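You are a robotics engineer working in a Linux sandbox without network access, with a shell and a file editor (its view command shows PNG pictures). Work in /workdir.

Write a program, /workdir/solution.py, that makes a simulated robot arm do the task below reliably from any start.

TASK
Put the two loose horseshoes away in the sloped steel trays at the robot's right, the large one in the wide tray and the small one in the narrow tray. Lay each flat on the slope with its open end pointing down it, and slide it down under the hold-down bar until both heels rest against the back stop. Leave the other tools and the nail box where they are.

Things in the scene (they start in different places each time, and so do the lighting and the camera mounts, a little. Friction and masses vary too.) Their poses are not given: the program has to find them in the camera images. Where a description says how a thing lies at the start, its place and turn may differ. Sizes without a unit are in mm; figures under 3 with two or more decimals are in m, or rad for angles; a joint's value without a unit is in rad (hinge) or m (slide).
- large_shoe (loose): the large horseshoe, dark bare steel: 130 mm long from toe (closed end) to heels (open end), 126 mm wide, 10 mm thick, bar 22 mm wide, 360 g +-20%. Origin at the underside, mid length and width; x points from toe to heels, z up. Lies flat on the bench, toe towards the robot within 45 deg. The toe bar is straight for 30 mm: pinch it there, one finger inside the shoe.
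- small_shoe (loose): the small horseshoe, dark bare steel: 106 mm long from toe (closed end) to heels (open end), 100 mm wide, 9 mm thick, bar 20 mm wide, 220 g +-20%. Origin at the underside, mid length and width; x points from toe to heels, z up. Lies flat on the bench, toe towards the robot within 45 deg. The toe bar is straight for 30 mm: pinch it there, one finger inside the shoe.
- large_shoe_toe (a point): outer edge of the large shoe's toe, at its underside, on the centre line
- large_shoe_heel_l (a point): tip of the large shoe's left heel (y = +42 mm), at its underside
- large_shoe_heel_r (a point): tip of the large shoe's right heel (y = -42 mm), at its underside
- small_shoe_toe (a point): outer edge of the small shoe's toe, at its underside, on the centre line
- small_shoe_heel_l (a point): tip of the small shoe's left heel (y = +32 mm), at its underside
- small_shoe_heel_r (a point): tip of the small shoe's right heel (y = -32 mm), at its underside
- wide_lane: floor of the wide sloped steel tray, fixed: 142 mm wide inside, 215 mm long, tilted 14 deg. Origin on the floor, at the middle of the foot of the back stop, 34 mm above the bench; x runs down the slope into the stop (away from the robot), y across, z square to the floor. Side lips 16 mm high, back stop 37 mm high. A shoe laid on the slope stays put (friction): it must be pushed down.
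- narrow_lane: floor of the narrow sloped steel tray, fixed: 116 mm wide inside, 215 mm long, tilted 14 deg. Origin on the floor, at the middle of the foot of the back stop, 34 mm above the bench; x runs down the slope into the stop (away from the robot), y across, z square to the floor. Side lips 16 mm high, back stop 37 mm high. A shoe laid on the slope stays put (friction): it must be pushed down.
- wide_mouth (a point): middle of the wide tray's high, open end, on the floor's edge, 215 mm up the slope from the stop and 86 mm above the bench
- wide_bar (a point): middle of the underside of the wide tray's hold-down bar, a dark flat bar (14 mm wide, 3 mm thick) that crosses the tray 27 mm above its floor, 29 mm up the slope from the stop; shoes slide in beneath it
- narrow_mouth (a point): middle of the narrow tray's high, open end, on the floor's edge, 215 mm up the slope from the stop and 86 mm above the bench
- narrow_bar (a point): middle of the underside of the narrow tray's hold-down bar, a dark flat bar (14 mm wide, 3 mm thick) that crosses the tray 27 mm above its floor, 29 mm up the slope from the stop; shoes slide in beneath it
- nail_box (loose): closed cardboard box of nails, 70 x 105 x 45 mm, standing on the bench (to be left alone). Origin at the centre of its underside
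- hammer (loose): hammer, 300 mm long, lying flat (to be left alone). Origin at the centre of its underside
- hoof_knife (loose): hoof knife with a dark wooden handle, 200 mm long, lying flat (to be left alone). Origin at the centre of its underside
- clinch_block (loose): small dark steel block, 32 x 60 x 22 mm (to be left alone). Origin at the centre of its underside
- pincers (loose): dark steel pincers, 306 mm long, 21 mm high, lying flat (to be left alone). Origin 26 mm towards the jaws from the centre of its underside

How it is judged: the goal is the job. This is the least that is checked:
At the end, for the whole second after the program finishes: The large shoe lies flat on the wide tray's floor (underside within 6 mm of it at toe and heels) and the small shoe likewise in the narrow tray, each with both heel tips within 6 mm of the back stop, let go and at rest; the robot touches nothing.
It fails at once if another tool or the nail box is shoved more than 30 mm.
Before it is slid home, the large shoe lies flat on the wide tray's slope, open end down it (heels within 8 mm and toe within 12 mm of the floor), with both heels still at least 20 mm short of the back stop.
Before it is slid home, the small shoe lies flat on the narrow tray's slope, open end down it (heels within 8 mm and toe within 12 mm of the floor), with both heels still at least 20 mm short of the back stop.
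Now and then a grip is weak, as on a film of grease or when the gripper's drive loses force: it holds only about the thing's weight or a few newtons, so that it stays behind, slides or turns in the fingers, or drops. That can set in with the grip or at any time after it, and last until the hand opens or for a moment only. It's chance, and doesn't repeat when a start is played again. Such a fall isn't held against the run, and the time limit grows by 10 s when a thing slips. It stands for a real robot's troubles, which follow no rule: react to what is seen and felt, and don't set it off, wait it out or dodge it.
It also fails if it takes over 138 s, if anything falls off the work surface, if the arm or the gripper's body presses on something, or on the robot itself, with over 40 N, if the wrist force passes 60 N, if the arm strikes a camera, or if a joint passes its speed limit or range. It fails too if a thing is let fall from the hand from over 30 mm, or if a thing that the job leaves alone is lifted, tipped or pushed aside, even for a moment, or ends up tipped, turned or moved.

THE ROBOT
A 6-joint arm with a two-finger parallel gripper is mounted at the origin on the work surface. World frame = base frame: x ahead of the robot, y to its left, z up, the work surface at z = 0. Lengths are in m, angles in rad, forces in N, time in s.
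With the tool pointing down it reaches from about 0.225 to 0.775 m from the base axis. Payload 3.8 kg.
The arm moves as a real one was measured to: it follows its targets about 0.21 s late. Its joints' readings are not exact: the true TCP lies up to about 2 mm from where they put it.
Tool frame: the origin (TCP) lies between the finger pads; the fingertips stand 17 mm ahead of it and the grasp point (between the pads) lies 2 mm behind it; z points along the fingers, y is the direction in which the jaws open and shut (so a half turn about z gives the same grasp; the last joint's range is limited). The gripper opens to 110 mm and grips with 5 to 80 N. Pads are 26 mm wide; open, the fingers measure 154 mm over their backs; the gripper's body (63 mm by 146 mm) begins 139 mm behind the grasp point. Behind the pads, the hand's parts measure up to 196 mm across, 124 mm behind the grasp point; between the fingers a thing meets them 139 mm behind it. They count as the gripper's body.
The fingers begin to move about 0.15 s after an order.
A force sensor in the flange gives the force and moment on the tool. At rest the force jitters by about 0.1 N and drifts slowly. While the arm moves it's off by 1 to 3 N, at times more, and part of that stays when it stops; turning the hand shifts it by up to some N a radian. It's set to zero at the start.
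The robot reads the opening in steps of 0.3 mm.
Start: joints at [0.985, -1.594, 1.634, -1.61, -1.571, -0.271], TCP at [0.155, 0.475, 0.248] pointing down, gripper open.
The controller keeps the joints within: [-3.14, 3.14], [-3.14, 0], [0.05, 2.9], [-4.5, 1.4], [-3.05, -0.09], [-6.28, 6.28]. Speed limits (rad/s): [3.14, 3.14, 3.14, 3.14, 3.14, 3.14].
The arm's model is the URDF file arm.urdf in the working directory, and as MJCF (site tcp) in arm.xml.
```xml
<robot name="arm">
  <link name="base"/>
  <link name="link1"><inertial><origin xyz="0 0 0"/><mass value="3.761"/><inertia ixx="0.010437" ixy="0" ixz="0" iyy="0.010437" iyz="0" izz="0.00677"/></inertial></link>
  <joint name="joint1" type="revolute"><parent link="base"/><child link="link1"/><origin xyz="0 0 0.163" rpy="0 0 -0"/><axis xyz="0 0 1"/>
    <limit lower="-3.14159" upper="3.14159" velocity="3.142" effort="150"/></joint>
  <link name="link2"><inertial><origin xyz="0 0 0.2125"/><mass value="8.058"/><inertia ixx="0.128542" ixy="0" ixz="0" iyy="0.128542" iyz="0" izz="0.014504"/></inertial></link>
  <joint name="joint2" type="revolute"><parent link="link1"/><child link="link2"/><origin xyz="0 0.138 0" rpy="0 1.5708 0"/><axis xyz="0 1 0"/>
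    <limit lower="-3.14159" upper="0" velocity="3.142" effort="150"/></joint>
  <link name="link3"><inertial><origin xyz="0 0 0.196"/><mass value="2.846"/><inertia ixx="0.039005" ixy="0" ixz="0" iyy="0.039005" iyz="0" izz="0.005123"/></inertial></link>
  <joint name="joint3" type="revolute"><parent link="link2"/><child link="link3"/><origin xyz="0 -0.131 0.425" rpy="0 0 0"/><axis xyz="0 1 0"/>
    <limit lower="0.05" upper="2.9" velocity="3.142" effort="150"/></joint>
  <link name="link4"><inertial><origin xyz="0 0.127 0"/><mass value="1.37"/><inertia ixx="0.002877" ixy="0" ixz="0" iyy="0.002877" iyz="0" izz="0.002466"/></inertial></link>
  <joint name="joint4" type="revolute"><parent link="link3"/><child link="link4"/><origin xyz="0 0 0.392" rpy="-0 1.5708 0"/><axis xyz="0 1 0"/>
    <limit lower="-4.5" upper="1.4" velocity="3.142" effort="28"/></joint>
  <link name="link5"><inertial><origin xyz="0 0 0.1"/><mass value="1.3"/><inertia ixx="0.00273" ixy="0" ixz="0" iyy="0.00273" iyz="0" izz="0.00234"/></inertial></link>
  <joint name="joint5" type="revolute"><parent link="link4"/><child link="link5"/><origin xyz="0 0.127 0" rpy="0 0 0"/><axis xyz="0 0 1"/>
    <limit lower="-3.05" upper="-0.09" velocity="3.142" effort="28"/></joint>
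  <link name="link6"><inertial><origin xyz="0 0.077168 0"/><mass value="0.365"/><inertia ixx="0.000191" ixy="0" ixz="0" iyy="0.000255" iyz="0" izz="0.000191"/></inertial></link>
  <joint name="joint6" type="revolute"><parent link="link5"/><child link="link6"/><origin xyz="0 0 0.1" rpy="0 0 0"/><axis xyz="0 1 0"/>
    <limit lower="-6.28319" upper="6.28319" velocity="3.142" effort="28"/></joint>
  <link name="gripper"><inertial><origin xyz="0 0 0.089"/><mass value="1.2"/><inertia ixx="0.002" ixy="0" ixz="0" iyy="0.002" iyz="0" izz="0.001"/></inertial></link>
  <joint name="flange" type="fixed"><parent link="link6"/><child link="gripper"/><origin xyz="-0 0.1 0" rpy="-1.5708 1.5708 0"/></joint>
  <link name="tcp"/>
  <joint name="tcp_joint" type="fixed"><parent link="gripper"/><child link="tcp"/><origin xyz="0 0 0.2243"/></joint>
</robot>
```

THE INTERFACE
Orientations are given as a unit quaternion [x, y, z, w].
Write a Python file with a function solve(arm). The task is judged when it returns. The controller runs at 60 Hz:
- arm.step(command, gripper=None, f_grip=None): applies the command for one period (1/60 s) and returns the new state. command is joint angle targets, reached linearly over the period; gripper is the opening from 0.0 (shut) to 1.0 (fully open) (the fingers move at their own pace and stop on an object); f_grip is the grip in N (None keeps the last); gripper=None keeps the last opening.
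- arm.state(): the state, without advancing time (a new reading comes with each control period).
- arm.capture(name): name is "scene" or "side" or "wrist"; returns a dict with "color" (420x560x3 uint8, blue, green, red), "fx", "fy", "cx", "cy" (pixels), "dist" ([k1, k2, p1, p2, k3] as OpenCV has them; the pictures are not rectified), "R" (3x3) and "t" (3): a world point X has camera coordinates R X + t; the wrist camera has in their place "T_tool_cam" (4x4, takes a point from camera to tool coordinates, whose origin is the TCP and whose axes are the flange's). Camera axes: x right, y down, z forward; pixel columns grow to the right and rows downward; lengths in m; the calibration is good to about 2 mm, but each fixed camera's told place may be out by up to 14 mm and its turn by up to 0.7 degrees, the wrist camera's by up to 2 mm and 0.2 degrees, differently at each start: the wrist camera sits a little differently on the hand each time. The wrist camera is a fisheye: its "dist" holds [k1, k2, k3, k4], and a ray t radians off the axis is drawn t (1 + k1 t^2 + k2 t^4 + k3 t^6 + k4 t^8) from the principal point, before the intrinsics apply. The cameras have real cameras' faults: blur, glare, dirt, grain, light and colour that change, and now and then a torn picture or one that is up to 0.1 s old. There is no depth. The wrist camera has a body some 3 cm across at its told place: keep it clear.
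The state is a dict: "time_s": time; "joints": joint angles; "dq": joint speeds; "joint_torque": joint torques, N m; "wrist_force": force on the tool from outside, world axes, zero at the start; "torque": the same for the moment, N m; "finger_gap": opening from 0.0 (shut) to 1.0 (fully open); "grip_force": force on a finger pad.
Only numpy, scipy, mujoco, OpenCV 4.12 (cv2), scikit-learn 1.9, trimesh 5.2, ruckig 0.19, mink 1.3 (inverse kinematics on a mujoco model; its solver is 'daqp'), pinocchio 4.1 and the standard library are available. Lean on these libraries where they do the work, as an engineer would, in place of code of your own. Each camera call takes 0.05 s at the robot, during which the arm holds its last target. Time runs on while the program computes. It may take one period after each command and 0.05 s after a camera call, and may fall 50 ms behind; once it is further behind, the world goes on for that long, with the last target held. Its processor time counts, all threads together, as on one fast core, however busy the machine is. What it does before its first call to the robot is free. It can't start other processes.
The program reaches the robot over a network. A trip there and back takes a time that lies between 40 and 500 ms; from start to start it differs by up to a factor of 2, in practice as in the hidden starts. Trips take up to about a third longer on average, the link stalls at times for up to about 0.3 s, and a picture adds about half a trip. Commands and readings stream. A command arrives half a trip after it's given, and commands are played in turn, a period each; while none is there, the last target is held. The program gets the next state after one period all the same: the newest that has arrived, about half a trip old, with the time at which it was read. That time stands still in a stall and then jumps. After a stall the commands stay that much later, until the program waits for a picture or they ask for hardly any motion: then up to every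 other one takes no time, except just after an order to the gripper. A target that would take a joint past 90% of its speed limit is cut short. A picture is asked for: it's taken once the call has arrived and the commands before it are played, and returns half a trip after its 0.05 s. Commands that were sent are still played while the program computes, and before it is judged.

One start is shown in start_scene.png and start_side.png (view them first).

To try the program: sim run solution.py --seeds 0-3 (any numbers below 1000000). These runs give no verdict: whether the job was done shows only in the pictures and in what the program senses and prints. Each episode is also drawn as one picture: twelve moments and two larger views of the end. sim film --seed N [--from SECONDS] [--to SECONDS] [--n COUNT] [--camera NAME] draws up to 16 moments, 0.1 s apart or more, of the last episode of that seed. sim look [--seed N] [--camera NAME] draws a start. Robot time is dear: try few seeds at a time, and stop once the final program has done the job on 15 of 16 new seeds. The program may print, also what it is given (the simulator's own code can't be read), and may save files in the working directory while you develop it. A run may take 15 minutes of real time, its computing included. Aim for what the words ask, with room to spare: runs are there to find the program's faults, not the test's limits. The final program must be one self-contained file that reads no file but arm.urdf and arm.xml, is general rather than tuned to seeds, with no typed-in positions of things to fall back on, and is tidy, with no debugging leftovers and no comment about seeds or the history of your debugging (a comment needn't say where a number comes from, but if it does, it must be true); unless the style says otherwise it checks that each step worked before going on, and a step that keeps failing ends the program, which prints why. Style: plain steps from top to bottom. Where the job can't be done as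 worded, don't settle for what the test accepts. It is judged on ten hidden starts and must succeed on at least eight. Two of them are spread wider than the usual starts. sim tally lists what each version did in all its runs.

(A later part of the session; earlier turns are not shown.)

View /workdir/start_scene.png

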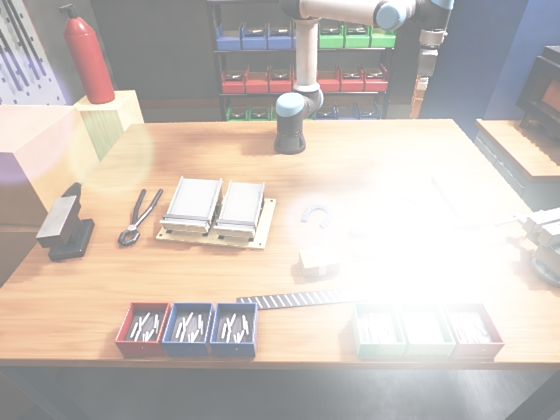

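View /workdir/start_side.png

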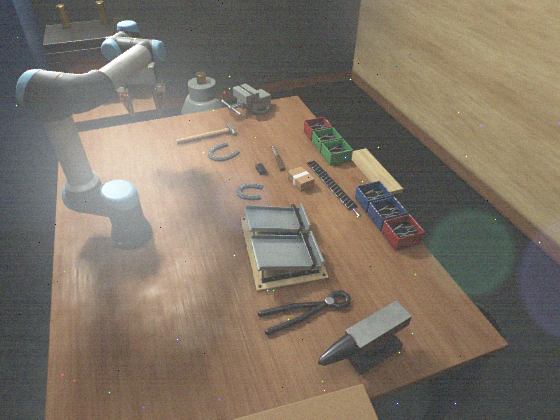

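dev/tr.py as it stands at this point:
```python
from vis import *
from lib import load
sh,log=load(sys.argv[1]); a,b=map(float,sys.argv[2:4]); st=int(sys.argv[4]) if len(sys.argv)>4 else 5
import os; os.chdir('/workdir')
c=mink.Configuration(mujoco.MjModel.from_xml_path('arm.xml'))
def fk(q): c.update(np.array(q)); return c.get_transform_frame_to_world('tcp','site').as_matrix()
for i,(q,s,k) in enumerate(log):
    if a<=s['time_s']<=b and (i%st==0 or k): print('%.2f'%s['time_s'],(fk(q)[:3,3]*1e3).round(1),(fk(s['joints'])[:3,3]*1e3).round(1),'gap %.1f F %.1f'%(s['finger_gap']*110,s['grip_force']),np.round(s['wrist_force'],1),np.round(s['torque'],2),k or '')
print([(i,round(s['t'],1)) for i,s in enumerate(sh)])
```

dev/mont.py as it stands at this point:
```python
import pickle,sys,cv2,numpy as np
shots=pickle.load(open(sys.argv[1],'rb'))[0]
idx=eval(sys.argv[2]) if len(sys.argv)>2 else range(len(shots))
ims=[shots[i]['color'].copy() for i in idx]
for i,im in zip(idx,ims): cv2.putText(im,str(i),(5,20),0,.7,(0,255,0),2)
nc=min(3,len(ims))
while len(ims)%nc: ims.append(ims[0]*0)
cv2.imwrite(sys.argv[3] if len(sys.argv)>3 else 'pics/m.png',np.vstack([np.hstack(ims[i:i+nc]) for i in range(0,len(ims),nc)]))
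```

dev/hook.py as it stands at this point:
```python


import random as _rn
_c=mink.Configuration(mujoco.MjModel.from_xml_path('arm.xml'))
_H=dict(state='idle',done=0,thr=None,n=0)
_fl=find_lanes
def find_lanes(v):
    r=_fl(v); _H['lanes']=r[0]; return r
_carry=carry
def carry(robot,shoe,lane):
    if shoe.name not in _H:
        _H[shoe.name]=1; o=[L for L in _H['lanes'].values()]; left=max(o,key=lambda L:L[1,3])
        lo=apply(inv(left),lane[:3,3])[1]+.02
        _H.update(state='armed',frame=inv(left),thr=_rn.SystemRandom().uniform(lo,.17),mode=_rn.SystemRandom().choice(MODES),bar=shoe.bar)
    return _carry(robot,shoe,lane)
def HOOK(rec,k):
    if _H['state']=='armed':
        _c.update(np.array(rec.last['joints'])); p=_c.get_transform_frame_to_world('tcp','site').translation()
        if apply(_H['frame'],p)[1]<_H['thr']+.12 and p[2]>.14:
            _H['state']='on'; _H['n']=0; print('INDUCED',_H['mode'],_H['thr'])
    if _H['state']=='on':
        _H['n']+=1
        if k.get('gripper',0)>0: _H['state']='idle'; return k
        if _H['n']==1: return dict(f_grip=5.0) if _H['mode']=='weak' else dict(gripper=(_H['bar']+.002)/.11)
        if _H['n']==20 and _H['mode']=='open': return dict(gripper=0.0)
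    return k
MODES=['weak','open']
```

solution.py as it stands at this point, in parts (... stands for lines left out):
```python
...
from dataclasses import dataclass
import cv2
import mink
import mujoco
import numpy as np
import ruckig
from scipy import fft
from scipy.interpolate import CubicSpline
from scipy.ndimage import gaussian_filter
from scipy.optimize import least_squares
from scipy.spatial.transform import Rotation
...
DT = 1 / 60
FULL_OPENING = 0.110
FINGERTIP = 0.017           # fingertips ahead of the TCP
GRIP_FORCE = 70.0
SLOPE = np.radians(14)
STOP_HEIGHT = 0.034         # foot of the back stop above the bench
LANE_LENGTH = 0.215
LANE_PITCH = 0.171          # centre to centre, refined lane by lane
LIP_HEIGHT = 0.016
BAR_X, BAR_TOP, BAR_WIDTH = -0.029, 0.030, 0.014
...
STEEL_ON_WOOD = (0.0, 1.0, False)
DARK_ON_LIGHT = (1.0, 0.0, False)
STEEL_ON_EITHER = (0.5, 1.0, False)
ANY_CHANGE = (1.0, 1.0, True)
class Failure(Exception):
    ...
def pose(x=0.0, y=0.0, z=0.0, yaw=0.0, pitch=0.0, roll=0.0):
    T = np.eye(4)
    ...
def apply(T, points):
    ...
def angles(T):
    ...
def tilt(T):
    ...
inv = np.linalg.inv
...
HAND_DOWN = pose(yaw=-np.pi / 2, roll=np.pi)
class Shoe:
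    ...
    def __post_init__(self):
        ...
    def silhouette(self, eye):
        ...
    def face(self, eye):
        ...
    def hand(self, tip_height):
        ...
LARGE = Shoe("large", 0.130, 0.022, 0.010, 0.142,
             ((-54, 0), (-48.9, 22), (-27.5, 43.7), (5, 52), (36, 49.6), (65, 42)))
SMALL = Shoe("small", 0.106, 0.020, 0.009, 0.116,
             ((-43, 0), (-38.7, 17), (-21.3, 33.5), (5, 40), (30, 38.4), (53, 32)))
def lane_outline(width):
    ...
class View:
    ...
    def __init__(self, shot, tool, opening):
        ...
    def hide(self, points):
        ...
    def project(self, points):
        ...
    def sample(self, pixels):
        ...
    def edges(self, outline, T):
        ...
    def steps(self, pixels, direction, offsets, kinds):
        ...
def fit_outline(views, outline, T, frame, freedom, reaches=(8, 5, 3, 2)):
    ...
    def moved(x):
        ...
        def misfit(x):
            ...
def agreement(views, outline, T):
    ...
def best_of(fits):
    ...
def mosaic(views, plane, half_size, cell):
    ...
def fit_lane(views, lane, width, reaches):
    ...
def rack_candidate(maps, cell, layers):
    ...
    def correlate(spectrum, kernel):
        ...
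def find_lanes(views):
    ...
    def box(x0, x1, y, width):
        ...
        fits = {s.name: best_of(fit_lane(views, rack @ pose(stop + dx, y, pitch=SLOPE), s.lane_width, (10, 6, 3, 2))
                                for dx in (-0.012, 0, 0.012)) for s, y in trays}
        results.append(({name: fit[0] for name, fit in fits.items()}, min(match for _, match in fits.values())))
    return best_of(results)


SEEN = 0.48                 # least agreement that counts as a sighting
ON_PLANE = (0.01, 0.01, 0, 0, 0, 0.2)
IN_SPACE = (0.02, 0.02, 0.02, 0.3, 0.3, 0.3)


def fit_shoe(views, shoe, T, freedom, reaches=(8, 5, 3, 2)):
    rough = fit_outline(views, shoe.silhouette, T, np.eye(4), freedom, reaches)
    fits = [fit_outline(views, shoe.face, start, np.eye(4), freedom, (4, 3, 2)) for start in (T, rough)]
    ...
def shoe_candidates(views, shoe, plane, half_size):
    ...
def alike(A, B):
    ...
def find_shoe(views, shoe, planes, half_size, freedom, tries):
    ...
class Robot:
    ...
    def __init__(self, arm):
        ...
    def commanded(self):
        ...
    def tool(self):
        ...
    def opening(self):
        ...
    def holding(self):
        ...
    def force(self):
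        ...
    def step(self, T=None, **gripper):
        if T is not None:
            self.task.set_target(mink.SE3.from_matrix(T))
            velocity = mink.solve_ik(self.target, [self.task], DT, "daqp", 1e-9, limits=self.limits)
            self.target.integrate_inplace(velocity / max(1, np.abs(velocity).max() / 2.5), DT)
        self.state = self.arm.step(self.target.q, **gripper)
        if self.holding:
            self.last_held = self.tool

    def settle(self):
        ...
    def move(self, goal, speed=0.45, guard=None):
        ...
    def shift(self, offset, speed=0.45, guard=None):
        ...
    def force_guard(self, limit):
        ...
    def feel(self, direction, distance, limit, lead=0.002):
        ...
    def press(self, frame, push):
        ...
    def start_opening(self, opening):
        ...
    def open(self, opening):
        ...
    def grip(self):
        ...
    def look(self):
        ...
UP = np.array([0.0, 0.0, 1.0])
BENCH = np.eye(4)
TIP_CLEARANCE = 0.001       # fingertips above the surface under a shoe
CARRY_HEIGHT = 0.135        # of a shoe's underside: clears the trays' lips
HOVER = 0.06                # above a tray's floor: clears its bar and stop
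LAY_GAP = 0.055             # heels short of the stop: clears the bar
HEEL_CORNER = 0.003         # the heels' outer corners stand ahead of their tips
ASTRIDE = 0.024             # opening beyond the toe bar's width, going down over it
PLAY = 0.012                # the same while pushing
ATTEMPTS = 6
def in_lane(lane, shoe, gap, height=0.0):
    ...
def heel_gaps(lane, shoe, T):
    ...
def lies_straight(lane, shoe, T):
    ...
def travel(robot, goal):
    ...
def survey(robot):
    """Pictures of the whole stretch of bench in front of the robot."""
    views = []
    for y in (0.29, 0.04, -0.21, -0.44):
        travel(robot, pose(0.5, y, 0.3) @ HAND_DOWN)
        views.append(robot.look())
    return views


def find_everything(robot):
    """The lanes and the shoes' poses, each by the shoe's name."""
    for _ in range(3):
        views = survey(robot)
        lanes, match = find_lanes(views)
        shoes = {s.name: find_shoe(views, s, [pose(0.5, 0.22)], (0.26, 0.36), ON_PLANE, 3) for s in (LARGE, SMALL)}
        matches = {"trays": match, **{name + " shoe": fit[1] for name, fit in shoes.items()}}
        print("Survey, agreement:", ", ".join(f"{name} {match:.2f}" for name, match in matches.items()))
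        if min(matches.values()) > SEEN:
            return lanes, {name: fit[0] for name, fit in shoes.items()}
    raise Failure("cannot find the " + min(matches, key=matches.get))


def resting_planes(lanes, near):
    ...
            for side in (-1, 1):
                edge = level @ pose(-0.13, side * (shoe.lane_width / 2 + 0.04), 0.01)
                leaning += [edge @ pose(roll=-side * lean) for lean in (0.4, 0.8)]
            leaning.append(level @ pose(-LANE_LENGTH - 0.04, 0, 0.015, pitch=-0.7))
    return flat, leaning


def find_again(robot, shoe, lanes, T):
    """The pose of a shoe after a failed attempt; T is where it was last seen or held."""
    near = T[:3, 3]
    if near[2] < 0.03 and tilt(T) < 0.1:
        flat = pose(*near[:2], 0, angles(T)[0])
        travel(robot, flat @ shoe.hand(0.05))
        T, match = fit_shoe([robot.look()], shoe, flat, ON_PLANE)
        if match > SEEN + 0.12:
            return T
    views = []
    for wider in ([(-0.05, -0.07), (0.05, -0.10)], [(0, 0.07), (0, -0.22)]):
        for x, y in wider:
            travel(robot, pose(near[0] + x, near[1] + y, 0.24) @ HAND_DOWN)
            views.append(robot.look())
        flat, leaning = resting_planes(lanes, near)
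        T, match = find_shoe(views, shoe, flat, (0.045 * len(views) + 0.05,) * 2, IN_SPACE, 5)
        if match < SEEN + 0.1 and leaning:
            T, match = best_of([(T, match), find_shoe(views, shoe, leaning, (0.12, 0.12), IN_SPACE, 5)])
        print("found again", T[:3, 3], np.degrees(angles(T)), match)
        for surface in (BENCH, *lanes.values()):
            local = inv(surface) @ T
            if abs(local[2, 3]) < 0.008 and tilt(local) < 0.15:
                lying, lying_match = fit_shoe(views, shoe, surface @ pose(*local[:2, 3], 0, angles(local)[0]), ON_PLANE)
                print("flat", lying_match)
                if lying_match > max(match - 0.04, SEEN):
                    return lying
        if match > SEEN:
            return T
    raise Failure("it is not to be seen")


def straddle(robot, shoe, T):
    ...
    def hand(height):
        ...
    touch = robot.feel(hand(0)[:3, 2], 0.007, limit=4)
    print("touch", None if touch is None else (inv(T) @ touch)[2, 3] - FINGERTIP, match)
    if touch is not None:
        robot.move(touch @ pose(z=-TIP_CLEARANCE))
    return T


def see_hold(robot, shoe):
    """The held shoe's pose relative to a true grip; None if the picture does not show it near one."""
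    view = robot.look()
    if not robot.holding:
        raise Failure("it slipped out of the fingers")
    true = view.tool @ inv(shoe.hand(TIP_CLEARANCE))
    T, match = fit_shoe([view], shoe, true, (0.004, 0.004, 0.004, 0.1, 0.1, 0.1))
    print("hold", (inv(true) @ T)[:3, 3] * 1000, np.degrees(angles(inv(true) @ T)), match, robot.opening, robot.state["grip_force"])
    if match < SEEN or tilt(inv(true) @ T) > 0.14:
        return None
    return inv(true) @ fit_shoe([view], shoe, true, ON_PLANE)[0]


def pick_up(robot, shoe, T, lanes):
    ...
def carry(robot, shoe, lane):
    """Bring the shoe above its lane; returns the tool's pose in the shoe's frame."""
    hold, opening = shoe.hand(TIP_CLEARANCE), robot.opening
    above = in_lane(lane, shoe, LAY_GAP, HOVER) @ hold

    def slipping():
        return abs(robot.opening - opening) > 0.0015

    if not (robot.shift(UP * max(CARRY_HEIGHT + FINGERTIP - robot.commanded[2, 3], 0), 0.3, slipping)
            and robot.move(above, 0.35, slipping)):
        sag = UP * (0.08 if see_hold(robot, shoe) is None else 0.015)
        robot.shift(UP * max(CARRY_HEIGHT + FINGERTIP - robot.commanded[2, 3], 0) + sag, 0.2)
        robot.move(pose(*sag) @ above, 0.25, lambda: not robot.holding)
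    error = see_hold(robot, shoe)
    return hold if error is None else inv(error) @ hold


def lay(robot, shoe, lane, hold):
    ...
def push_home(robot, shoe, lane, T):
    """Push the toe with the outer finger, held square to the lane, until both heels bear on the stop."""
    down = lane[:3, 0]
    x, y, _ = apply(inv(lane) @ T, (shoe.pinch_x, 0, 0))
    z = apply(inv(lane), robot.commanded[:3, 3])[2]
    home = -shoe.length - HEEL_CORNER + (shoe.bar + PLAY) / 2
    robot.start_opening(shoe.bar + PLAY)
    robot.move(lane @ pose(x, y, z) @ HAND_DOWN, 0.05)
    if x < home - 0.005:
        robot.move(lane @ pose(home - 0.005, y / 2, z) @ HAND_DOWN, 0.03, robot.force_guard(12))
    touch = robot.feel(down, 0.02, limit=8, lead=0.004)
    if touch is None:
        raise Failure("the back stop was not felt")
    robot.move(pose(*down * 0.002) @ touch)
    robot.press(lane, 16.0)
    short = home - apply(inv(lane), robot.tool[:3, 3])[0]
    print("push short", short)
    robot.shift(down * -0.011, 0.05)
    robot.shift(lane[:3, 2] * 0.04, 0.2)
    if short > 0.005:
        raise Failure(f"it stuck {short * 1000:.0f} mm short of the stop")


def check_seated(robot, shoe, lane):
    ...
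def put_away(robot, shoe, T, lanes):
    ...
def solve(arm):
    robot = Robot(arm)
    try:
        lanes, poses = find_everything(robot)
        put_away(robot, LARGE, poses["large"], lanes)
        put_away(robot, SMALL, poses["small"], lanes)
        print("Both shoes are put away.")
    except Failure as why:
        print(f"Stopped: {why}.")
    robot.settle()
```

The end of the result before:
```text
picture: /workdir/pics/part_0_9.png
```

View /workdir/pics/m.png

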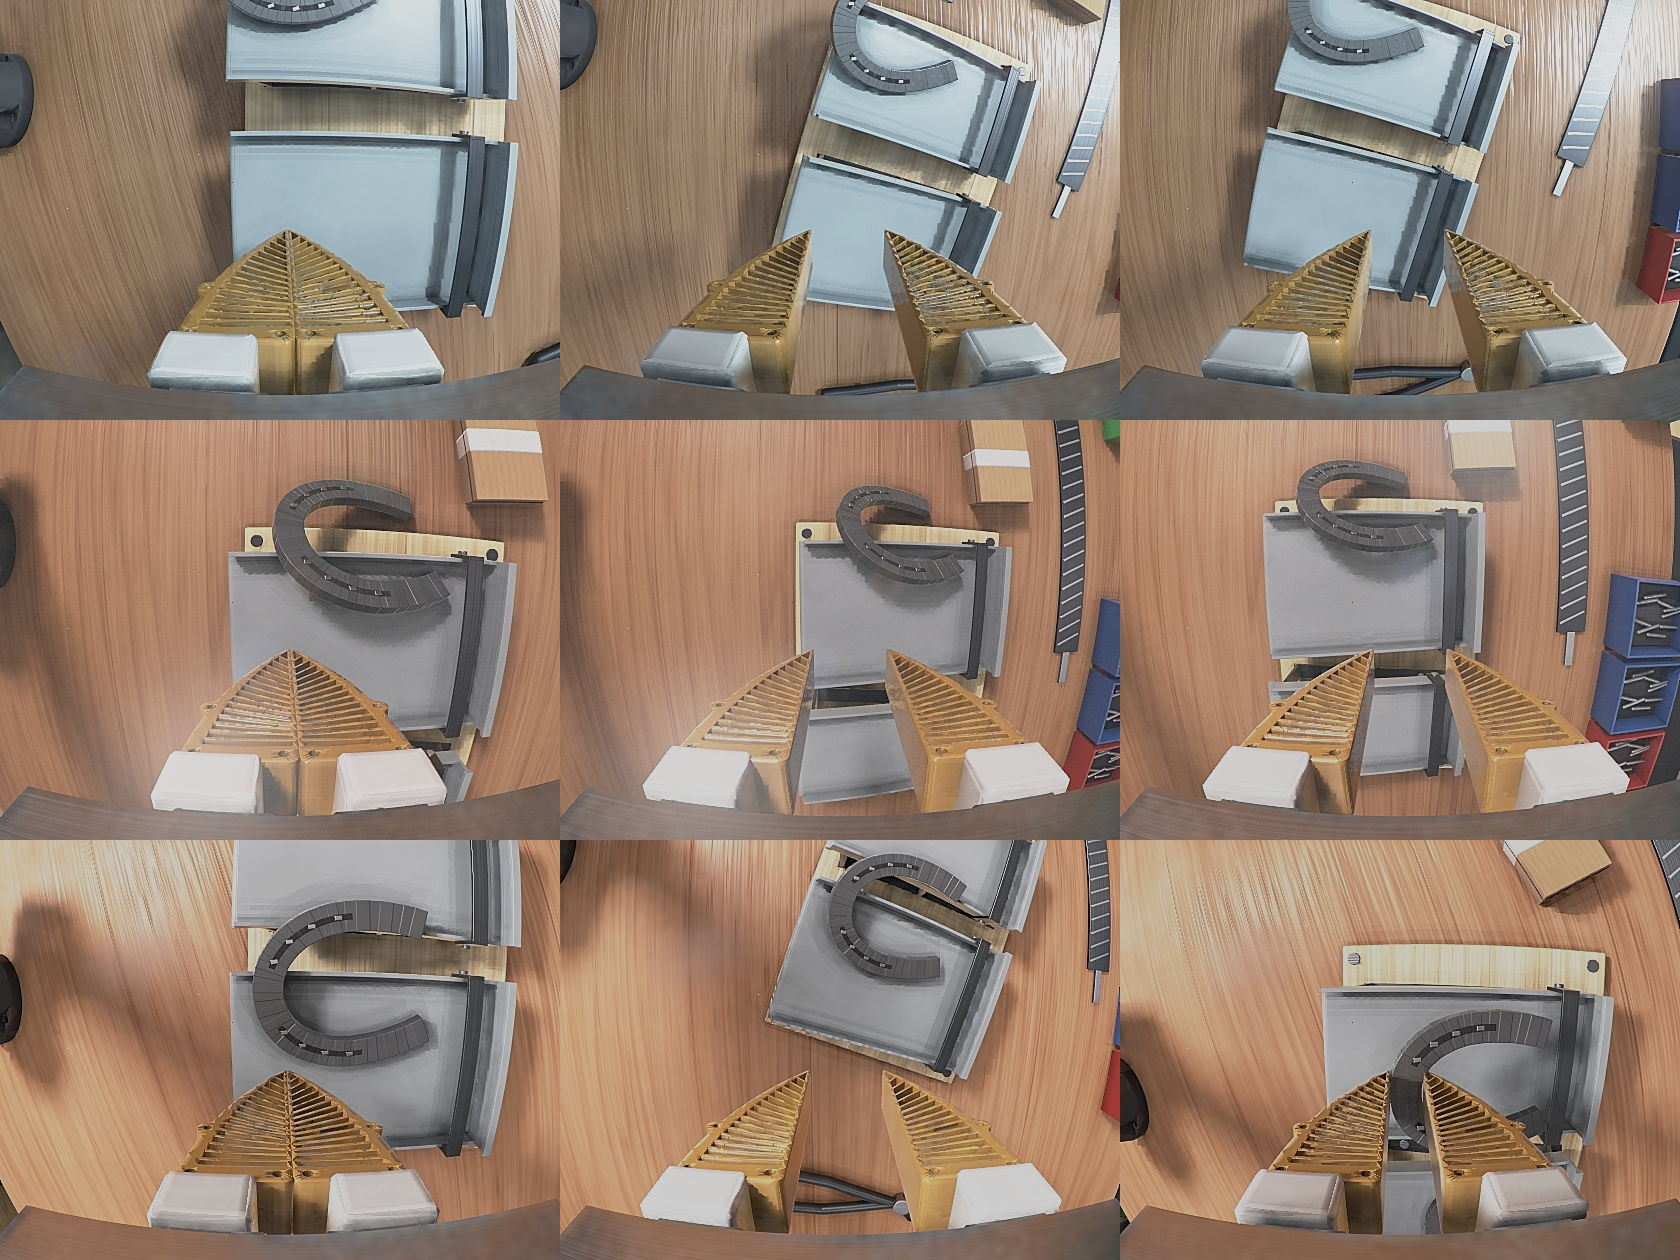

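```bash
cd /workdir; python - <<'EOF'
s=open('solution.py').read()
a=s.index("def find_again"); b=s.index("def see_hold")
s=s[:a]+'''def over_toe(shoe, T, height):
    """The tool with its fingertips `height` off the shoe's underside, as square to it as the hand may lean.

    It stands a little towards the toe, so that closing draws the heels away from whatever lies beyond them.
    """
    yaw, pitch, roll = angles(T)
    tips = pose(*apply(T, (shoe.pinch_x - 0.001, 0, 0)), yaw, np.clip(pitch, -0.65, 0.65), np.clip(roll, -1.0, 1.0))
    return tips @ pose(z=FINGERTIP + height) @ HAND_DOWN


def flatten(views, shoe, T, match, lanes):
    """T made exactly flat on the bench or a tray's floor, if that fits the pictures as well."""
    for surface in (BENCH, *lanes.values()):
        local = inv(surface) @ T
        if abs(local[2, 3]) < 0.008 and tilt(local) < 0.15:
            lying, lying_match = fit_shoe(views, shoe, surface @ pose(*local[:2, 3], 0, angles(local)[0]), ON_PLANE)
            if lying_match > match - 0.04:
                return lying
    return T


def find_again(robot, shoe, lanes, T):
    """The pose of a shoe after a failed attempt; T is where it was last seen or held."""
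    near = T[:3, 3]
    if near[2] < 0.03 and tilt(T) < 0.1:
        left_behind = pose(*near[:2], 0, angles(T)[0])
        travel(robot, over_toe(shoe, left_behind, 0.05))
        T, match = fit_shoe([robot.look()], shoe, left_behind, ON_PLANE)
        if match > SURE:
            return T
    flat, leaning = resting_planes(lanes, near)
    views = []
    for reach, places in ((0.14, [(-0.05, -0.05), (0.05, -0.09)]), (0.25, [(0, 0.09), (0, -0.23)])):
        for x, y in places:
            travel(robot, pose(near[0] + x, near[1] + y, 0.26) @ HAND_DOWN)
            views.append(robot.look())
        T, match = best_of([find_shoe(views, shoe, flat, (reach, reach), IN_SPACE, 5),
                            fit_shoe(views, shoe, in_lane(lanes[shoe.name], shoe, HEEL_CORNER), ON_PLANE)])
        if match < SURE and leaning:
            T, match = best_of([(T, match), find_shoe(views, shoe, leaning, (0.12, 0.12), IN_SPACE, 5)])
        print("found again", T[:3, 3], np.degrees(angles(T)), match)
        if SEEN - 0.1 < match < SURE and T[2, 3] > -0.01 and tilt(T) < 1.3:
            travel(robot, over_toe(shoe, T @ pose(0.04, -0.03), 0.14))
            square_on = robot.look()
            T, _ = fit_shoe([square_on], shoe, T, IN_SPACE)
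            T, _ = fit_shoe(views + [square_on] * 2, shoe, T, IN_SPACE, (3, 2))
            match = agreement([square_on], shoe.face, T)
            print("square on", T[:3, 3], np.degrees(angles(T)), match)
        if match > SEEN:
            return flatten(views, shoe, T, agreement(views, shoe.face, T), lanes)
    raise Failure("it is not to be seen")


def straddle(robot, shoe, T):
    """Lower the open fingers over the toe bar until they are just off the surface under it."""
    robot.start_opening(shoe.bar + ASTRIDE)
    travel(robot, over_toe(shoe, T, 0.05))
    T, match = fit_shoe([robot.look()], shoe, T, ON_PLANE)
    if match < SEEN:
        raise Failure("it is not where it was seen")
    robot.move(over_toe(shoe, T, 0.018), 0.15)
    robot.move(over_toe(shoe, T, 0.003), 0.04 if tilt(T) < 0.01 else 0.008, robot.force_guard(8))
    touch = robot.feel(robot.commanded[:3, 2], 0.007, limit=4)
    print("touch", None if touch is None else (inv(T) @ touch)[2, 3] - FINGERTIP, match)
    if touch is not None:
        robot.move(touch @ pose(z=-TIP_CLEARANCE))
    return T


'''+s[b:]
s=s.replace("ON_PLANE = (0.01","SURE = 0.58                 # and as one that needs no second look\nON_PLANE = (0.01")
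s=s.replace('''    if not (robot.shift(UP * max(CARRY_HEIGHT + FINGERTIP - robot.commanded[2, 3], 0), 0.3, slipping)
            and robot.move(above, 0.35, slipping)):
        sag = UP * (0.08 if see_hold(robot, shoe) is None else 0.015)
        robot.shift(UP * max(CARRY_HEIGHT + FINGERTIP - robot.commanded[2, 3], 0) + sag, 0.2)
''','''    def rise():
        return UP * max(CARRY_HEIGHT - apply(robot.commanded @ inv(hold), shoe.rim)[:, 2].min(), 0)

    if not (robot.shift(rise(), 0.3, slipping) and robot.move(above, 0.35, slipping)):
        sag = UP * (0.08 if see_hold(robot, shoe) is None else 0.015)
        robot.shift(rise() + sag, 0.2)
''')
s=s.replace("        if self.holding:\n            self.last_held","        if self.holding and self.state[\"grip_force\"] > 1:\n            self.last_held")
s=s.replace("(0.29, 0.04, -0.21, -0.44)","(0.32, 0.06, -0.2, -0.46)").replace("[pose(0.5, 0.22)], (0.26, 0.36)","[pose(0.5, 0.24)], (0.26, 0.37)")
s=s.replace("robot.move(pose(*down * 0.002) @ touch)","robot.move(pose(*down * 0.0025) @ touch)")
s=s.replace('''        print("Both shoes''','''        try:
            check_seated(robot, LARGE, lanes["large"])
        except Failure:
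            put_away(robot, LARGE, in_lane(lanes["large"], LARGE, HEEL_CORNER), lanes)
        print("Both shoes''')
open('solution.py','w').write(s)
h=open('dev/hook.py').read()
h=h.replace("thr=_rn.SystemRandom().uniform(lo,.17),mode=_rn.SystemRandom().choice(MODES)","thr=THR[shoe.name](lo),mode='open'")
h=h.replace("        if apply(_H['frame'],p)[1]<_H['thr']+.12 and p[2]>.14:","        _H['w']=_H.get('w',0)+1 if apply(_H['frame'],p)[1]<_H['thr']+.12 and p[2]>.14 else 0\n        if _H['w']>WAIT[_H['bar']]:")
h+="THR={'large':lambda lo:_rn.SystemRandom().uniform(.13,.19),'small':lambda lo:lo-.12}\nWAIT={.022:0,.020:60}\n"
open('dev/hook.py','w').write(h)
EOF
cat solution.py dev/hook.py dev/harness.py > dev/drop.py; sim run dev/drop.py --seeds 9,11,12
```

```text
seed 9: ran (118.12 s, 1.93 s of it while the program computed)
  peaks (forces smoothed over 0.04 s; joint_speed as a share of its limit): {'wrist_N': 26.54, 'joint_speed': 0.4}
  printed:
    10.9 Survey, agreement: trays 0.79, large shoe 0.71, small shoe 0.72
    19.9 touch -0.0006775453800972053 0.69968201489141
    23.6 hold [ 0.1578  0.9496 -0.0392] [ 2.9104 -0.815   2.1643] 0.7390328059766412 0.01922660633484163 63.95339000970125
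    25.7 INDUCED open 0.16491229943379626
    27.6 The large shoe, attempt 1: it slipped out of the fingers.
    33.4 found again [ 0.5655 -0.0539  0.0741] [ 6.752  13.1626 12.9262] 0.6501403869271069
    42.0 touch None 0.7234634760788808
    44.7 hold [0.7965 0.1606 2.8021] [-0.4354  0.9349 -1.9136] 0.7286085593808651 0.01922660633484163 62.73966424127757
    47.6 hold [ 0.0718 -0.4623  2.4967] [ 0.9166  3.0883 -3.8792] 0.7158505155082479 0.01922660633484163 62.73838356812449
    53.2 lay -0.0023388775246556692 0.03248633484162897
    54.5 laid [-0.121   0.0011  0.    ] [-0.6244  0.      0.    ] 0.6812968945297305
    61.1 press 1.8666666666666667 [-0.178  -0.2424  0.4154] [ 2.0569 -0.7779 -0.3074]
    61.1 push short -0.0004715675715472184
    64.9 The large shoe's heel tips are 1.5 and 2.0 mm from the stop (agreement 0.60).
    73.0 touch -0.0007342225100268919 0.7089179119433316
    76.6 The small shoe, attempt 1: it slipped out of the fingers.
    84.3 touch -0.001192179344104892 0.7096439228837754
    87.9 hold [ 0.0724  0.424  -0.3601] [ 2.4384 -0.74    2.7302] 0.6951316976849649 0.011270769230769232 75.9610650902141
    92.9 hold [ 1.1139 -1.0632 -2.6334] [ 2.0085 -0.6921 -0.8198] 0.6642998299783991 0.011270769230769232 75.9051039423457
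    93.5 INDUCED open -0.2752263217212919
    101.1 lay -0.0030581917788007375 0.030165882352941178
    102.4 laid [-0.1074  0.0031  0.    ] [-4.9201  0.      0.    ] 0.5660914708741168
    110.0 press 3.1 [0.5599 2.5879 0.4013] [1.8768 0.7596 0.6613]
    110.0 push short -0.0012828767881566672
    114.0 The small shoe's heel tips are 2.4 and 4.6 mm from the stop (agreement 0.60).
    116.4 The large shoe's heel tips are 1.5 and 1.9 mm from the stop (agreement 0.61).
    116.4 Both shoes are put away.
    log 1998353
seed 11: ran (129.29 s, 3.27 s of it while the program computed)
  peaks (forces smoothed over 0.04 s; joint_speed as a share of its limit): {'wrist_N': 29.2, 'joint_speed': 0.41}
  printed:
    9.7 Survey, agreement: trays 0.81, large shoe 0.69, small shoe 0.70
    17.6 touch -0.0007237534468301915 0.7121757782082301
    20.7 hold [ 0.0959 -0.0652 -0.7653] [ 1.5317 -1.1862  1.7723] 0.720193924946007 0.018895113122171948 65.43465172871947
    21.9 INDUCED open 0.17998391650573684
    24.0 The large shoe, attempt 1: it slipped out of the fingers.
    29.4 found again [ 0.4524 -0.0075 -0.0024] [41.3031  2.5469 -1.472 ] 0.7349877209908355
    36.1 touch -0.0006634440711659889 0.6967082582691289
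    39.2 hold [ 0.2912 -0.1239 -1.159 ] [ 1.1102 -0.961   1.2563] 0.7268449204619376 0.018895113122171948 65.26121897622943
    42.5 hold [ 0.312  -0.5796 -2.0223] [ 1.1366 -0.8955  0.1198] 0.676135702601591 0.018895113122171948 65.2510442957282
    47.5 lay -0.0015353284647950764 0.03248633484162897
    48.5 laid [-0.1199  0.0009  0.    ] [-0.66  0.   -0.  ] 0.5476271135983705
    54.2 press 1.5166666666666666 [-0.2664 -0.0609  0.5685] [ 2.3188 -0.4859  0.2618]
    54.2 push short -0.0002431628058131713
    57.6 The large shoe's heel tips are 0.4 and 0.2 mm from the stop (agreement 0.58).
    64.9 touch -0.0006885270498957763 0.7440269136849421
    67.9 hold [-0.4012  0.4281 -0.4646] [ 2.1276 -1.8455  2.4703] 0.6902628619980891 0.01723764705882353 62.71947267232463
    72.4 hold [-0.0712 -0.8157 -2.6433] [ 2.0654 -1.9896 -0.3835] 0.625444949873534 0.01723764705882353 62.705105720087886
    73.0 INDUCED open -0.26962329856783607
    86.3 The small shoe, attempt 1: the tray's floor is not where it was seen.
    94.6 found again [ 0.4613 -0.3929  0.0239] [-27.2616 -11.9431  16.5697] 0.4617433853571842
    97.8 square on [ 0.4537 -0.3947  0.0493] [-26.0505   8.266   -0.7277] 0.526633093653096
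    104.5 touch 0.0008640677266674585 0.6641772049060862
    108.1 hold [-0.1887  0.2179 -0.1371] [ 1.5017 -2.2769  1.4007] 0.5527752348222958 0.01723764705882353 65.76147800922627
    110.5 hold [-0.2945 -0.2864 -1.3359] [ 1.6071 -2.2462  0.5377] 0.6448825748373407 0.01723764705882353 65.76178091811016
    115.4 lay -0.001478742835065279 0.03049737556561086
    116.3 laid [-0.108   0.0007 -0.    ] [-0.7804  0.     -0.    ] 0.5693543023879093
    122.0 press 1.5166666666666666 [-0.2618  0.1876  0.532 ] [ 1.6023 -0.3729  0.8247]
    122.0 push short -0.0009668189562110074
    125.5 The small shoe's heel tips are 0.8 and 0.4 mm from the stop (agreement 0.62).
    127.7 The large shoe's heel tips are 0.5 and 0.1 mm from the stop (agreement 0.58).
    127.7 Both shoes are put away.
    log 1997374
seed 12: ran (112.87 s, 2.14 s of it while the program computed)
  peaks (forces smoothed over 0.04 s; joint_speed as a share of its limit): {'wrist_N': 23.54, 'joint_speed': 0.36}
  printed:
    10.5 Survey, agreement: trays 0.79, large shoe 0.73, small shoe 0.74
    19.3 touch -0.000678837526073877 0.7245356087456529
    22.7 hold [-0.3149  1.4835 -6.4142] [1.9143 2.3283 1.2899] 0.7755646368418033 0.012928235294117647 73.09745577854571
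    24.0 INDUCED open 0.16456623377400836
    26.3 The large shoe, attempt 1: it slipped out of the fingers.
    32.4 found again [0.4465 0.1121 0.0024] [-3.197   0.7152 -1.4308] 0.7326152797151795
    39.7 touch -0.0011003112294431724 0.732451003989894
    43.1 The large shoe, attempt 2: it slipped out of the fingers.
    50.6 touch -0.0013065351500041976 0.7233349261892196
    54.0 hold [-0.419   0.8613 -2.7457] [2.3993 1.2419 1.5635] 0.7387228790319081 0.014585701357466063 72.44688011190192
    57.8 hold [-0.9893  1.5624 -1.0625] [1.3214 3.1917 1.5113] 0.662717166296014 0.014585701357466063 72.4312962726708
    63.5 lay -0.0015222019778847358 0.03215484162895928
    64.6 laid [-0.1192  0.0009  0.    ] [-2.6527  0.     -0.    ] 0.6418809932798675
    71.2 press 1.5166666666666666 [ 0.0861 -0.9565  0.3656] [ 2.9292 -0.565   1.0688]
    71.2 push short -0.0028124581757727057
    74.9 The large shoe's heel tips are 2.4 and 1.9 mm from the stop (agreement 0.58).
    82.9 touch -0.0010470377063815373 0.7295427274356637
    86.4 hold [ 1.0122 -0.4957 -5.3763] [ 2.3101 -2.1083  1.2934] 0.7088385106582014 0.010939276018099547 75.99423669362295
    90.6 hold [-1.463   1.0818  1.4099] [1.8872 1.7632 1.5186] 0.6273303557146603 0.010939276018099547 75.93778024544008
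    91.3 INDUCED open -0.09999999999999998
    97.5 lay -0.0023735204729788406 0.030165882352941178
    98.6 laid [-0.1066  0.0039  0.    ] [ 3.0009  0.     -0.    ] 0.6536416668967634
    105.1 press 1.5166666666666666 [0.1171 0.655  0.487 ] [ 2.3828 -0.097   1.7981]
    105.1 push short -0.004071898707083271
    108.8 The small shoe's heel tips are 1.8 and 2.0 mm from the stop (agreement 0.56).
    111.2 The large shoe's heel tips are 2.4 and 1.8 mm from the stop (agreement 0.57).
    111.2 Both shoes are put away.
    log 1993607
seed 9 drawn, picture: /workdir/pics/film_17_9.png
seed 11 drawn, picture: /workdir/pics/film_17_11.png
seed 12 drawn, picture: /workdir/pics/film_17_12.png
3 run
```

```bash
cd /workdir; python dev/tr.py 1997374 72.9 88 20 | cut -c1-130; python dev/tr.py 1998353 93.4 97 12 | cut -c1-130;  python dev/mont.py data/s_1997374_x.pkl "range(15,21)"
```

View /workdir/pics/m.png

```text
73.07 [ 410.1 -378.9  135.2] [ 412.  -380.2  146. ] gap 17.2 F 62.7 [ 0.9 -1.  -1.8] [-0.29 -0.68  0.01] {'gripper': 0.19999999999
73.11 [ 408.7 -378.3  129.4] [ 412.1 -380.1  146. ] gap 17.2 F 62.7 [ 0.9 -1.1 -1.1] [-0.29 -0.69  0.  ] 
73.38 [ 404.8 -376.7  112.1] [ 412.  -379.7  143.5] gap 17.2 F 62.7 [ 1.1 -1.5 -1.2] [-0.28 -0.69  0.01] {'gripper': 0.0}
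73.44 [ 404.7 -376.7  112.1] [ 411.2 -379.4  140. ] gap 17.2 F 62.7 [ 1.4 -0.3  0.1] [-0.3  -0.68  0.02] 
73.78 [ 401.7 -375.4   98.8] [ 405.4 -376.9  115.3] gap 21.9 F 0.0 [ 1.1 -0.3 -0.1] [-0.25 -0.59  0.01] 
74.09 [ 399.8 -374.6   90.8] [ 403.3 -376.1  105.7] gap 0.3 F 0.0 [ 0.9 -0.2 -0.5] [-0.25 -0.6   0.01] 
74.44 [ 399.8 -374.6   90.8] [ 400.5 -375.1   93.2] gap 0.3 F 8.6 [ 1.6  1.9 17.8] [ 1.06  0.37 -0.2 ] 
74.78 [ 399.8 -374.6   90.8] [ 400.5 -375.2   92.7] gap 0.3 F 12.7 [ 0.7  3.  26.1] [ 1.95  1.05 -0.35] 
75.12 [ 399.8 -374.6   90.8] [ 400.5 -375.2   92.6] gap 0.3 F 12.8 [ 1.3  3.4 26.5] [ 1.98  1.08 -0.35] 
75.44 [ 399.8 -374.6   90.8] [ 400.5 -375.2   92.6] gap 0.3 F 12.8 [ 1.1  3.4 26.9] [ 1.98  1.08 -0.35] 
75.78 [ 399.8 -374.6   90.8] [ 400.5 -375.2   92.6] gap 0.3 F 12.8 [ 1.1  3.5 26.8] [ 1.98  1.08 -0.35] 
76.11 [ 399.8 -374.6   90.8] [ 400.5 -375.2   92.6] gap 0.3 F 12.8 [ 1.3  3.2 26.7] [ 1.97  1.08 -0.35] 
76.42 [ 399.8 -374.6   90.8] [ 400.5 -375.2   92.6] gap 0.3 F 12.8 [ 1.1  3.2 26.6] [ 1.98  1.08 -0.35] 
76.78 [ 399.8 -374.6   90.8] [ 400.5 -375.2   92.6] gap 0.3 F 12.9 [ 0.9  3.2 27. ] [ 1.98  1.08 -0.35] 
77.12 [ 399.8 -374.6   90.8] [ 400.5 -375.2   92.6] gap 0.3 F 12.9 [ 1.   3.8 26.8] [ 1.98  1.08 -0.36] 
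77.44 [ 399.8 -374.6   90.8] [ 400.5 -375.2   92.6] gap 0.3 F 12.9 [ 1.3  3.3 26.9] [ 1.98  1.08 -0.35] 
77.78 [ 399.8 -374.6   90.8] [ 400.5 -375.2   92.6] gap 0.3 F 12.9 [ 1.1  3.5 26.9] [ 1.99  1.09 -0.35] 
78.12 [ 399.8 -374.6   90.8] [ 400.5 -375.2   92.6] gap 0.3 F 12.9 [ 1.   2.9 26.9] [ 2.    1.09 -0.35] 
78.45 [ 399.8 -374.6   90.8] [ 400.5 -375.2   92.6] gap 0.3 F 12.9 [ 1.4  3.7 27. ] [ 1.99  1.09 -0.35] 
78.78 [ 399.8 -374.6   90.8] [ 400.5 -375.2   92.6] gap 0.3 F 12.9 [ 1.4  3.1 26.8] [ 1.99  1.09 -0.36] 
79.12 [ 399.8 -374.6   90.8] [ 400.5 -375.2   92.6] gap 0.3 F 12.9 [ 1.1  3.4 26.9] [ 1.99  1.09 -0.35] 
79.44 [ 399.8 -374.6   90.7] [ 400.5 -375.1   92.6] gap 0.3 F 12.9 [ 1.   3.9 27.1] [ 1.99  1.08 -0.35] 
79.78 [ 399.8 -374.6   90.7] [ 400.5 -375.2   92.6] gap 0.3 F 12.9 [ 1.1  3.7 26.7] [ 1.99  1.09 -0.35] 
80.11 [ 399.8 -374.6   90.7] [ 400.5 -375.2   92.6] gap 0.3 F 12.9 [ 1.2  3.4 26.9] [ 2.    1.09 -0.36] 
80.44 [ 399.8 -374.6   90.7] [ 400.5 -375.2   92.6] gap 0.3 F 12.9 [ 1.1  3.6 27.1] [ 1.99  1.09 -0.35] 
80.78 [ 399.8 -374.6   90.7] [ 400.5 -375.2   92.6] gap 0.3 F 12.9 [ 1.3  3.6 26.8] [ 1.99  1.09 -0.35] 
81.11 [ 399.8 -374.6   90.7] [ 400.5 -375.2   92.6] gap 0.3 F 12.9 [ 1.1  3.5 27.1] [ 1.99  1.1  -0.35] 
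81.43 [ 399.8 -374.6   90.7] [ 400.5 -375.2   92.6] gap 0.3 F 12.9 [ 0.9  3.8 27. ] [ 1.99  1.09 -0.35] 
81.78 [ 399.8 -374.6   90.7] [ 400.5 -375.2   92.6] gap 0.3 F 12.9 [ 0.8  3.3 27.2] [ 2.    1.1  -0.36] 
82.11 [ 399.8 -374.6   90.7] [ 400.5 -375.2   92.6] gap 0.3 F 12.9 [ 1.   3.6 27. ] [ 2.    1.09 -0.36] 
82.44 [ 399.8 -374.6   90.7] [ 400.5 -375.1   92.6] gap 0.3 F 12.9 [ 1.2  3.7 27. ] [ 1.99  1.09 -0.36] 
82.78 [ 399.8 -374.6   90.7] [ 400.5 -375.2   92.6] gap 0.3 F 12.9 [ 1.   3.4 27.4] [ 1.99  1.09 -0.35] 
83.12 [ 399.8 -374.6   90.7] [ 400.5 -375.2   92.6] gap 0.3 F 12.9 [ 1.   3.4 27.1] [ 1.99  1.09 -0.36] 
83.43 [ 399.8 -374.6   90.7] [ 400.5 -375.2   92.6] gap 0.3 F 12.9 [ 1.   3.8 27. ] [ 2.    1.09 -0.35] 
83.78 [ 399.8 -374.6   90.7] [ 400.5 -375.2   92.6] gap 0.3 F 12.9 [ 0.9  3.6 27.3] [ 1.99  1.09 -0.36] 
84.12 [ 399.8 -374.6   90.7] [ 400.5 -375.2   92.6] gap 0.3 F 12.9 [ 1.5  3.8 27. ] [ 1.99  1.09 -0.36] 
84.45 [ 399.8 -374.6   90.7] [ 400.5 -375.2   92.6] gap 0.3 F 12.9 [ 1.2  3.6 27.3] [ 2.    1.1  -0.35] 
84.76 [ 399.8 -374.6   90.7] [ 400.5 -375.2   92.6] gap 0.3 F 12.9 [ 1.1  3.6 26.9] [ 2.    1.1  -0.35] 
85.11 [ 399.8 -374.6   90.7] [ 400.5 -375.2   92.6] gap 0.3 F 12.9 [ 1.3  3.3 27.2] [ 2.    1.09 -0.35] 
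85.45 [ 399.8 -374.6   90.7] [ 400.5 -375.2   92.6] gap 0.3 F 12.9 [ 1.1  3.5 26.9] [ 1.99  1.1  -0.35] 
85.78 [ 399.8 -374.6   90.7] [ 400.5 -375.2   92.6] gap 0.3 F 12.9 [ 1.   3.7 27.3] [ 1.99  1.1  -0.35] 
86.11 [ 399.8 -374.6   90.7] [ 400.5 -375.2   92.6] gap 0.3 F 12.9 [ 0.8  3.5 27.1] [ 2.    1.09 -0.36] 
86.45 [ 399.8 -374.6   90.7] [ 400.5 -375.2   92.6] gap 0.3 F 12.9 [ 0.8  3.8 27.2] [ 2.    1.09 -0.35] 
86.78 [ 399.8 -374.6   90.7] [ 400.5 -375.2   92.6] gap 0.3 F 12.9 [ 1.4  3.7 27.5] [ 1.99  1.1  -0.36] 
87.12 [ 399.8 -374.6   90.7] [ 400.5 -375.1   92.6] gap 0.3 F 12.9 [ 1.   3.4 27.1] [ 1.99  1.09 -0.35] 
87.42 [ 399.8 -374.6   90.7] [ 400.5 -375.2   92.6] gap 0.3 F 12.9 [ 0.9  3.7 27. ] [ 1.99  1.1  -0.36] 
87.78 [ 399.8 -374.6   90.7] [ 400.5 -375.2   92.6] gap 0.3 F 12.9 [ 1.3  3.7 27.2] [ 2.    1.1  -0.36] 
[(0, 2.5), (1, 4.9), (2, 7.3), (3, 9.6), (4, 14.5), (5, 20.7), (6, 24.0), (7, 27.4), (8, 29.4), (9, 32.9), (10, 39.1), (11, 42.5),
93.41 [ 552.2 -273.8  144. ] [ 553.1 -275.5  146. ] gap 11.3 F 75.9 [ 0.4  1.1 -3.9] [-0.06 -0.71  0.01] 
93.53 [ 550.1 -273.7  135.4] [ 553.1 -275.3  146. ] gap 11.3 F 75.9 [-0.2  0.7 -3.6] [-0.06 -0.72  0.02] {'gripper': 0.19999999999
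93.62 [ 547.2 -273.6  123.8] [ 553.  -274.9  146. ] gap 11.3 F 75.9 [-0.5  0.6 -3.6] [-0.06 -0.71  0.02] 
93.83 [ 544.3 -273.5  112.4] [ 552.8 -274.   146.1] gap 11.3 F 75.9 [ 0.3  0.8 -3.7] [-0.05 -0.7   0.01] 
93.84 [ 544.3 -273.5  112.4] [ 552.7 -274.   146. ] gap 11.3 F 75.9 [ 0.2  0.8 -3.3] [-0.05 -0.71  0.01] {'gripper': 0.0}
94.03 [ 543.6 -273.5  109.5] [ 551.6 -273.9  141.3] gap 11.3 F 75.9 [ 0.8  0.9 -2.5] [-0.04 -0.72  0.01] 
94.22 [ 541.2 -273.4   99.8] [ 547.4 -273.6  124.3] gap 21.5 F 2.2 [ 1.2  0.8 -3.2] [ 0.05 -0.98 -0.01] 
94.42 [ 539.1 -273.3   91.4] [ 544.8 -273.5  114.4] gap 15.6 F 45.5 [-1.2  0.6 -0. ] [ 0.16 -0.57  0.03] 
94.62 [ 539.  -273.3   91. ] [ 543.6 -273.6  109.2] gap 10.9 F 74.4 [-2.   1.6  5. ] [ 0.19 -0.04  0.02] 
94.83 [ 539.  -273.3   91. ] [ 541.4 -273.7  100.6] gap 11.6 F 75.7 [-2.8  1.9  7. ] [0.13 0.16 0.02] 
95.02 [ 539.  -273.3   91. ] [ 539.7 -273.7   94. ] gap 11.6 F 76.4 [-2.6  1.1  7.9] [0.09 0.24 0.02] 
95.22 [ 539.  -273.3   91. ] [ 539.2 -273.7   92.1] gap 11.6 F 75.2 [-2.8  1.   7.9] [0.03 0.41 0.  ] 
95.42 [ 538.8 -273.3   90.2] [ 539.1 -273.7   91.9] gap 11.6 F 75.3 [-3.7  0.9  7.9] [ 0.06  0.46 -0.  ] 
95.61 [ 538.7 -273.3   89.9] [ 539.1 -273.7   91.9] gap 11.6 F 75.3 [-3.   0.8  8. ] [ 0.06  0.47 -0.  ] 
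95.83 [ 538.7 -273.3   89.7] [ 539.1 -273.7   91.7] gap 11.6 F 75.2 [-2.7  0.3  7.5] [ 0.02  0.29 -0.01] 
96.03 [ 538.5 -273.3   89.1] [ 538.9 -273.7   91. ] gap 11.6 F 75.1 [-3.7  1.   8.2] [0.06 0.41 0.01] 
96.22 [ 538.5 -273.3   88.8] [ 538.9 -273.7   90.8] gap 11.6 F 75.2 [-4.   1.1  9. ] [0.08 0.46 0.02] 
96.42 [ 538.4 -273.3   88.6] [ 538.9 -273.7   90.5] gap 11.6 F 75.2 [-3.4  0.5  8.5] [0.05 0.27 0.03] 
96.63 [ 538.3 -273.3   88. ] [ 538.7 -273.7   90. ] gap 11.6 F 75.2 [-4.   1.   8.1] [0.05 0.39 0.03] 
96.83 [ 538.2 -273.3   87.8] [ 538.6 -273.7   89.7] gap 11.6 F 75.3 [-4.1  0.7  8.4] [0.06 0.45 0.02] 
[(0, 2.8), (1, 5.5), (2, 8.1), (3, 10.8), (4, 16.4), (5, 23.6), (6, 27.6), (7, 31.1), (8, 33.4), (9, 36.4), (10, 44.7), (11, 47.6)
```

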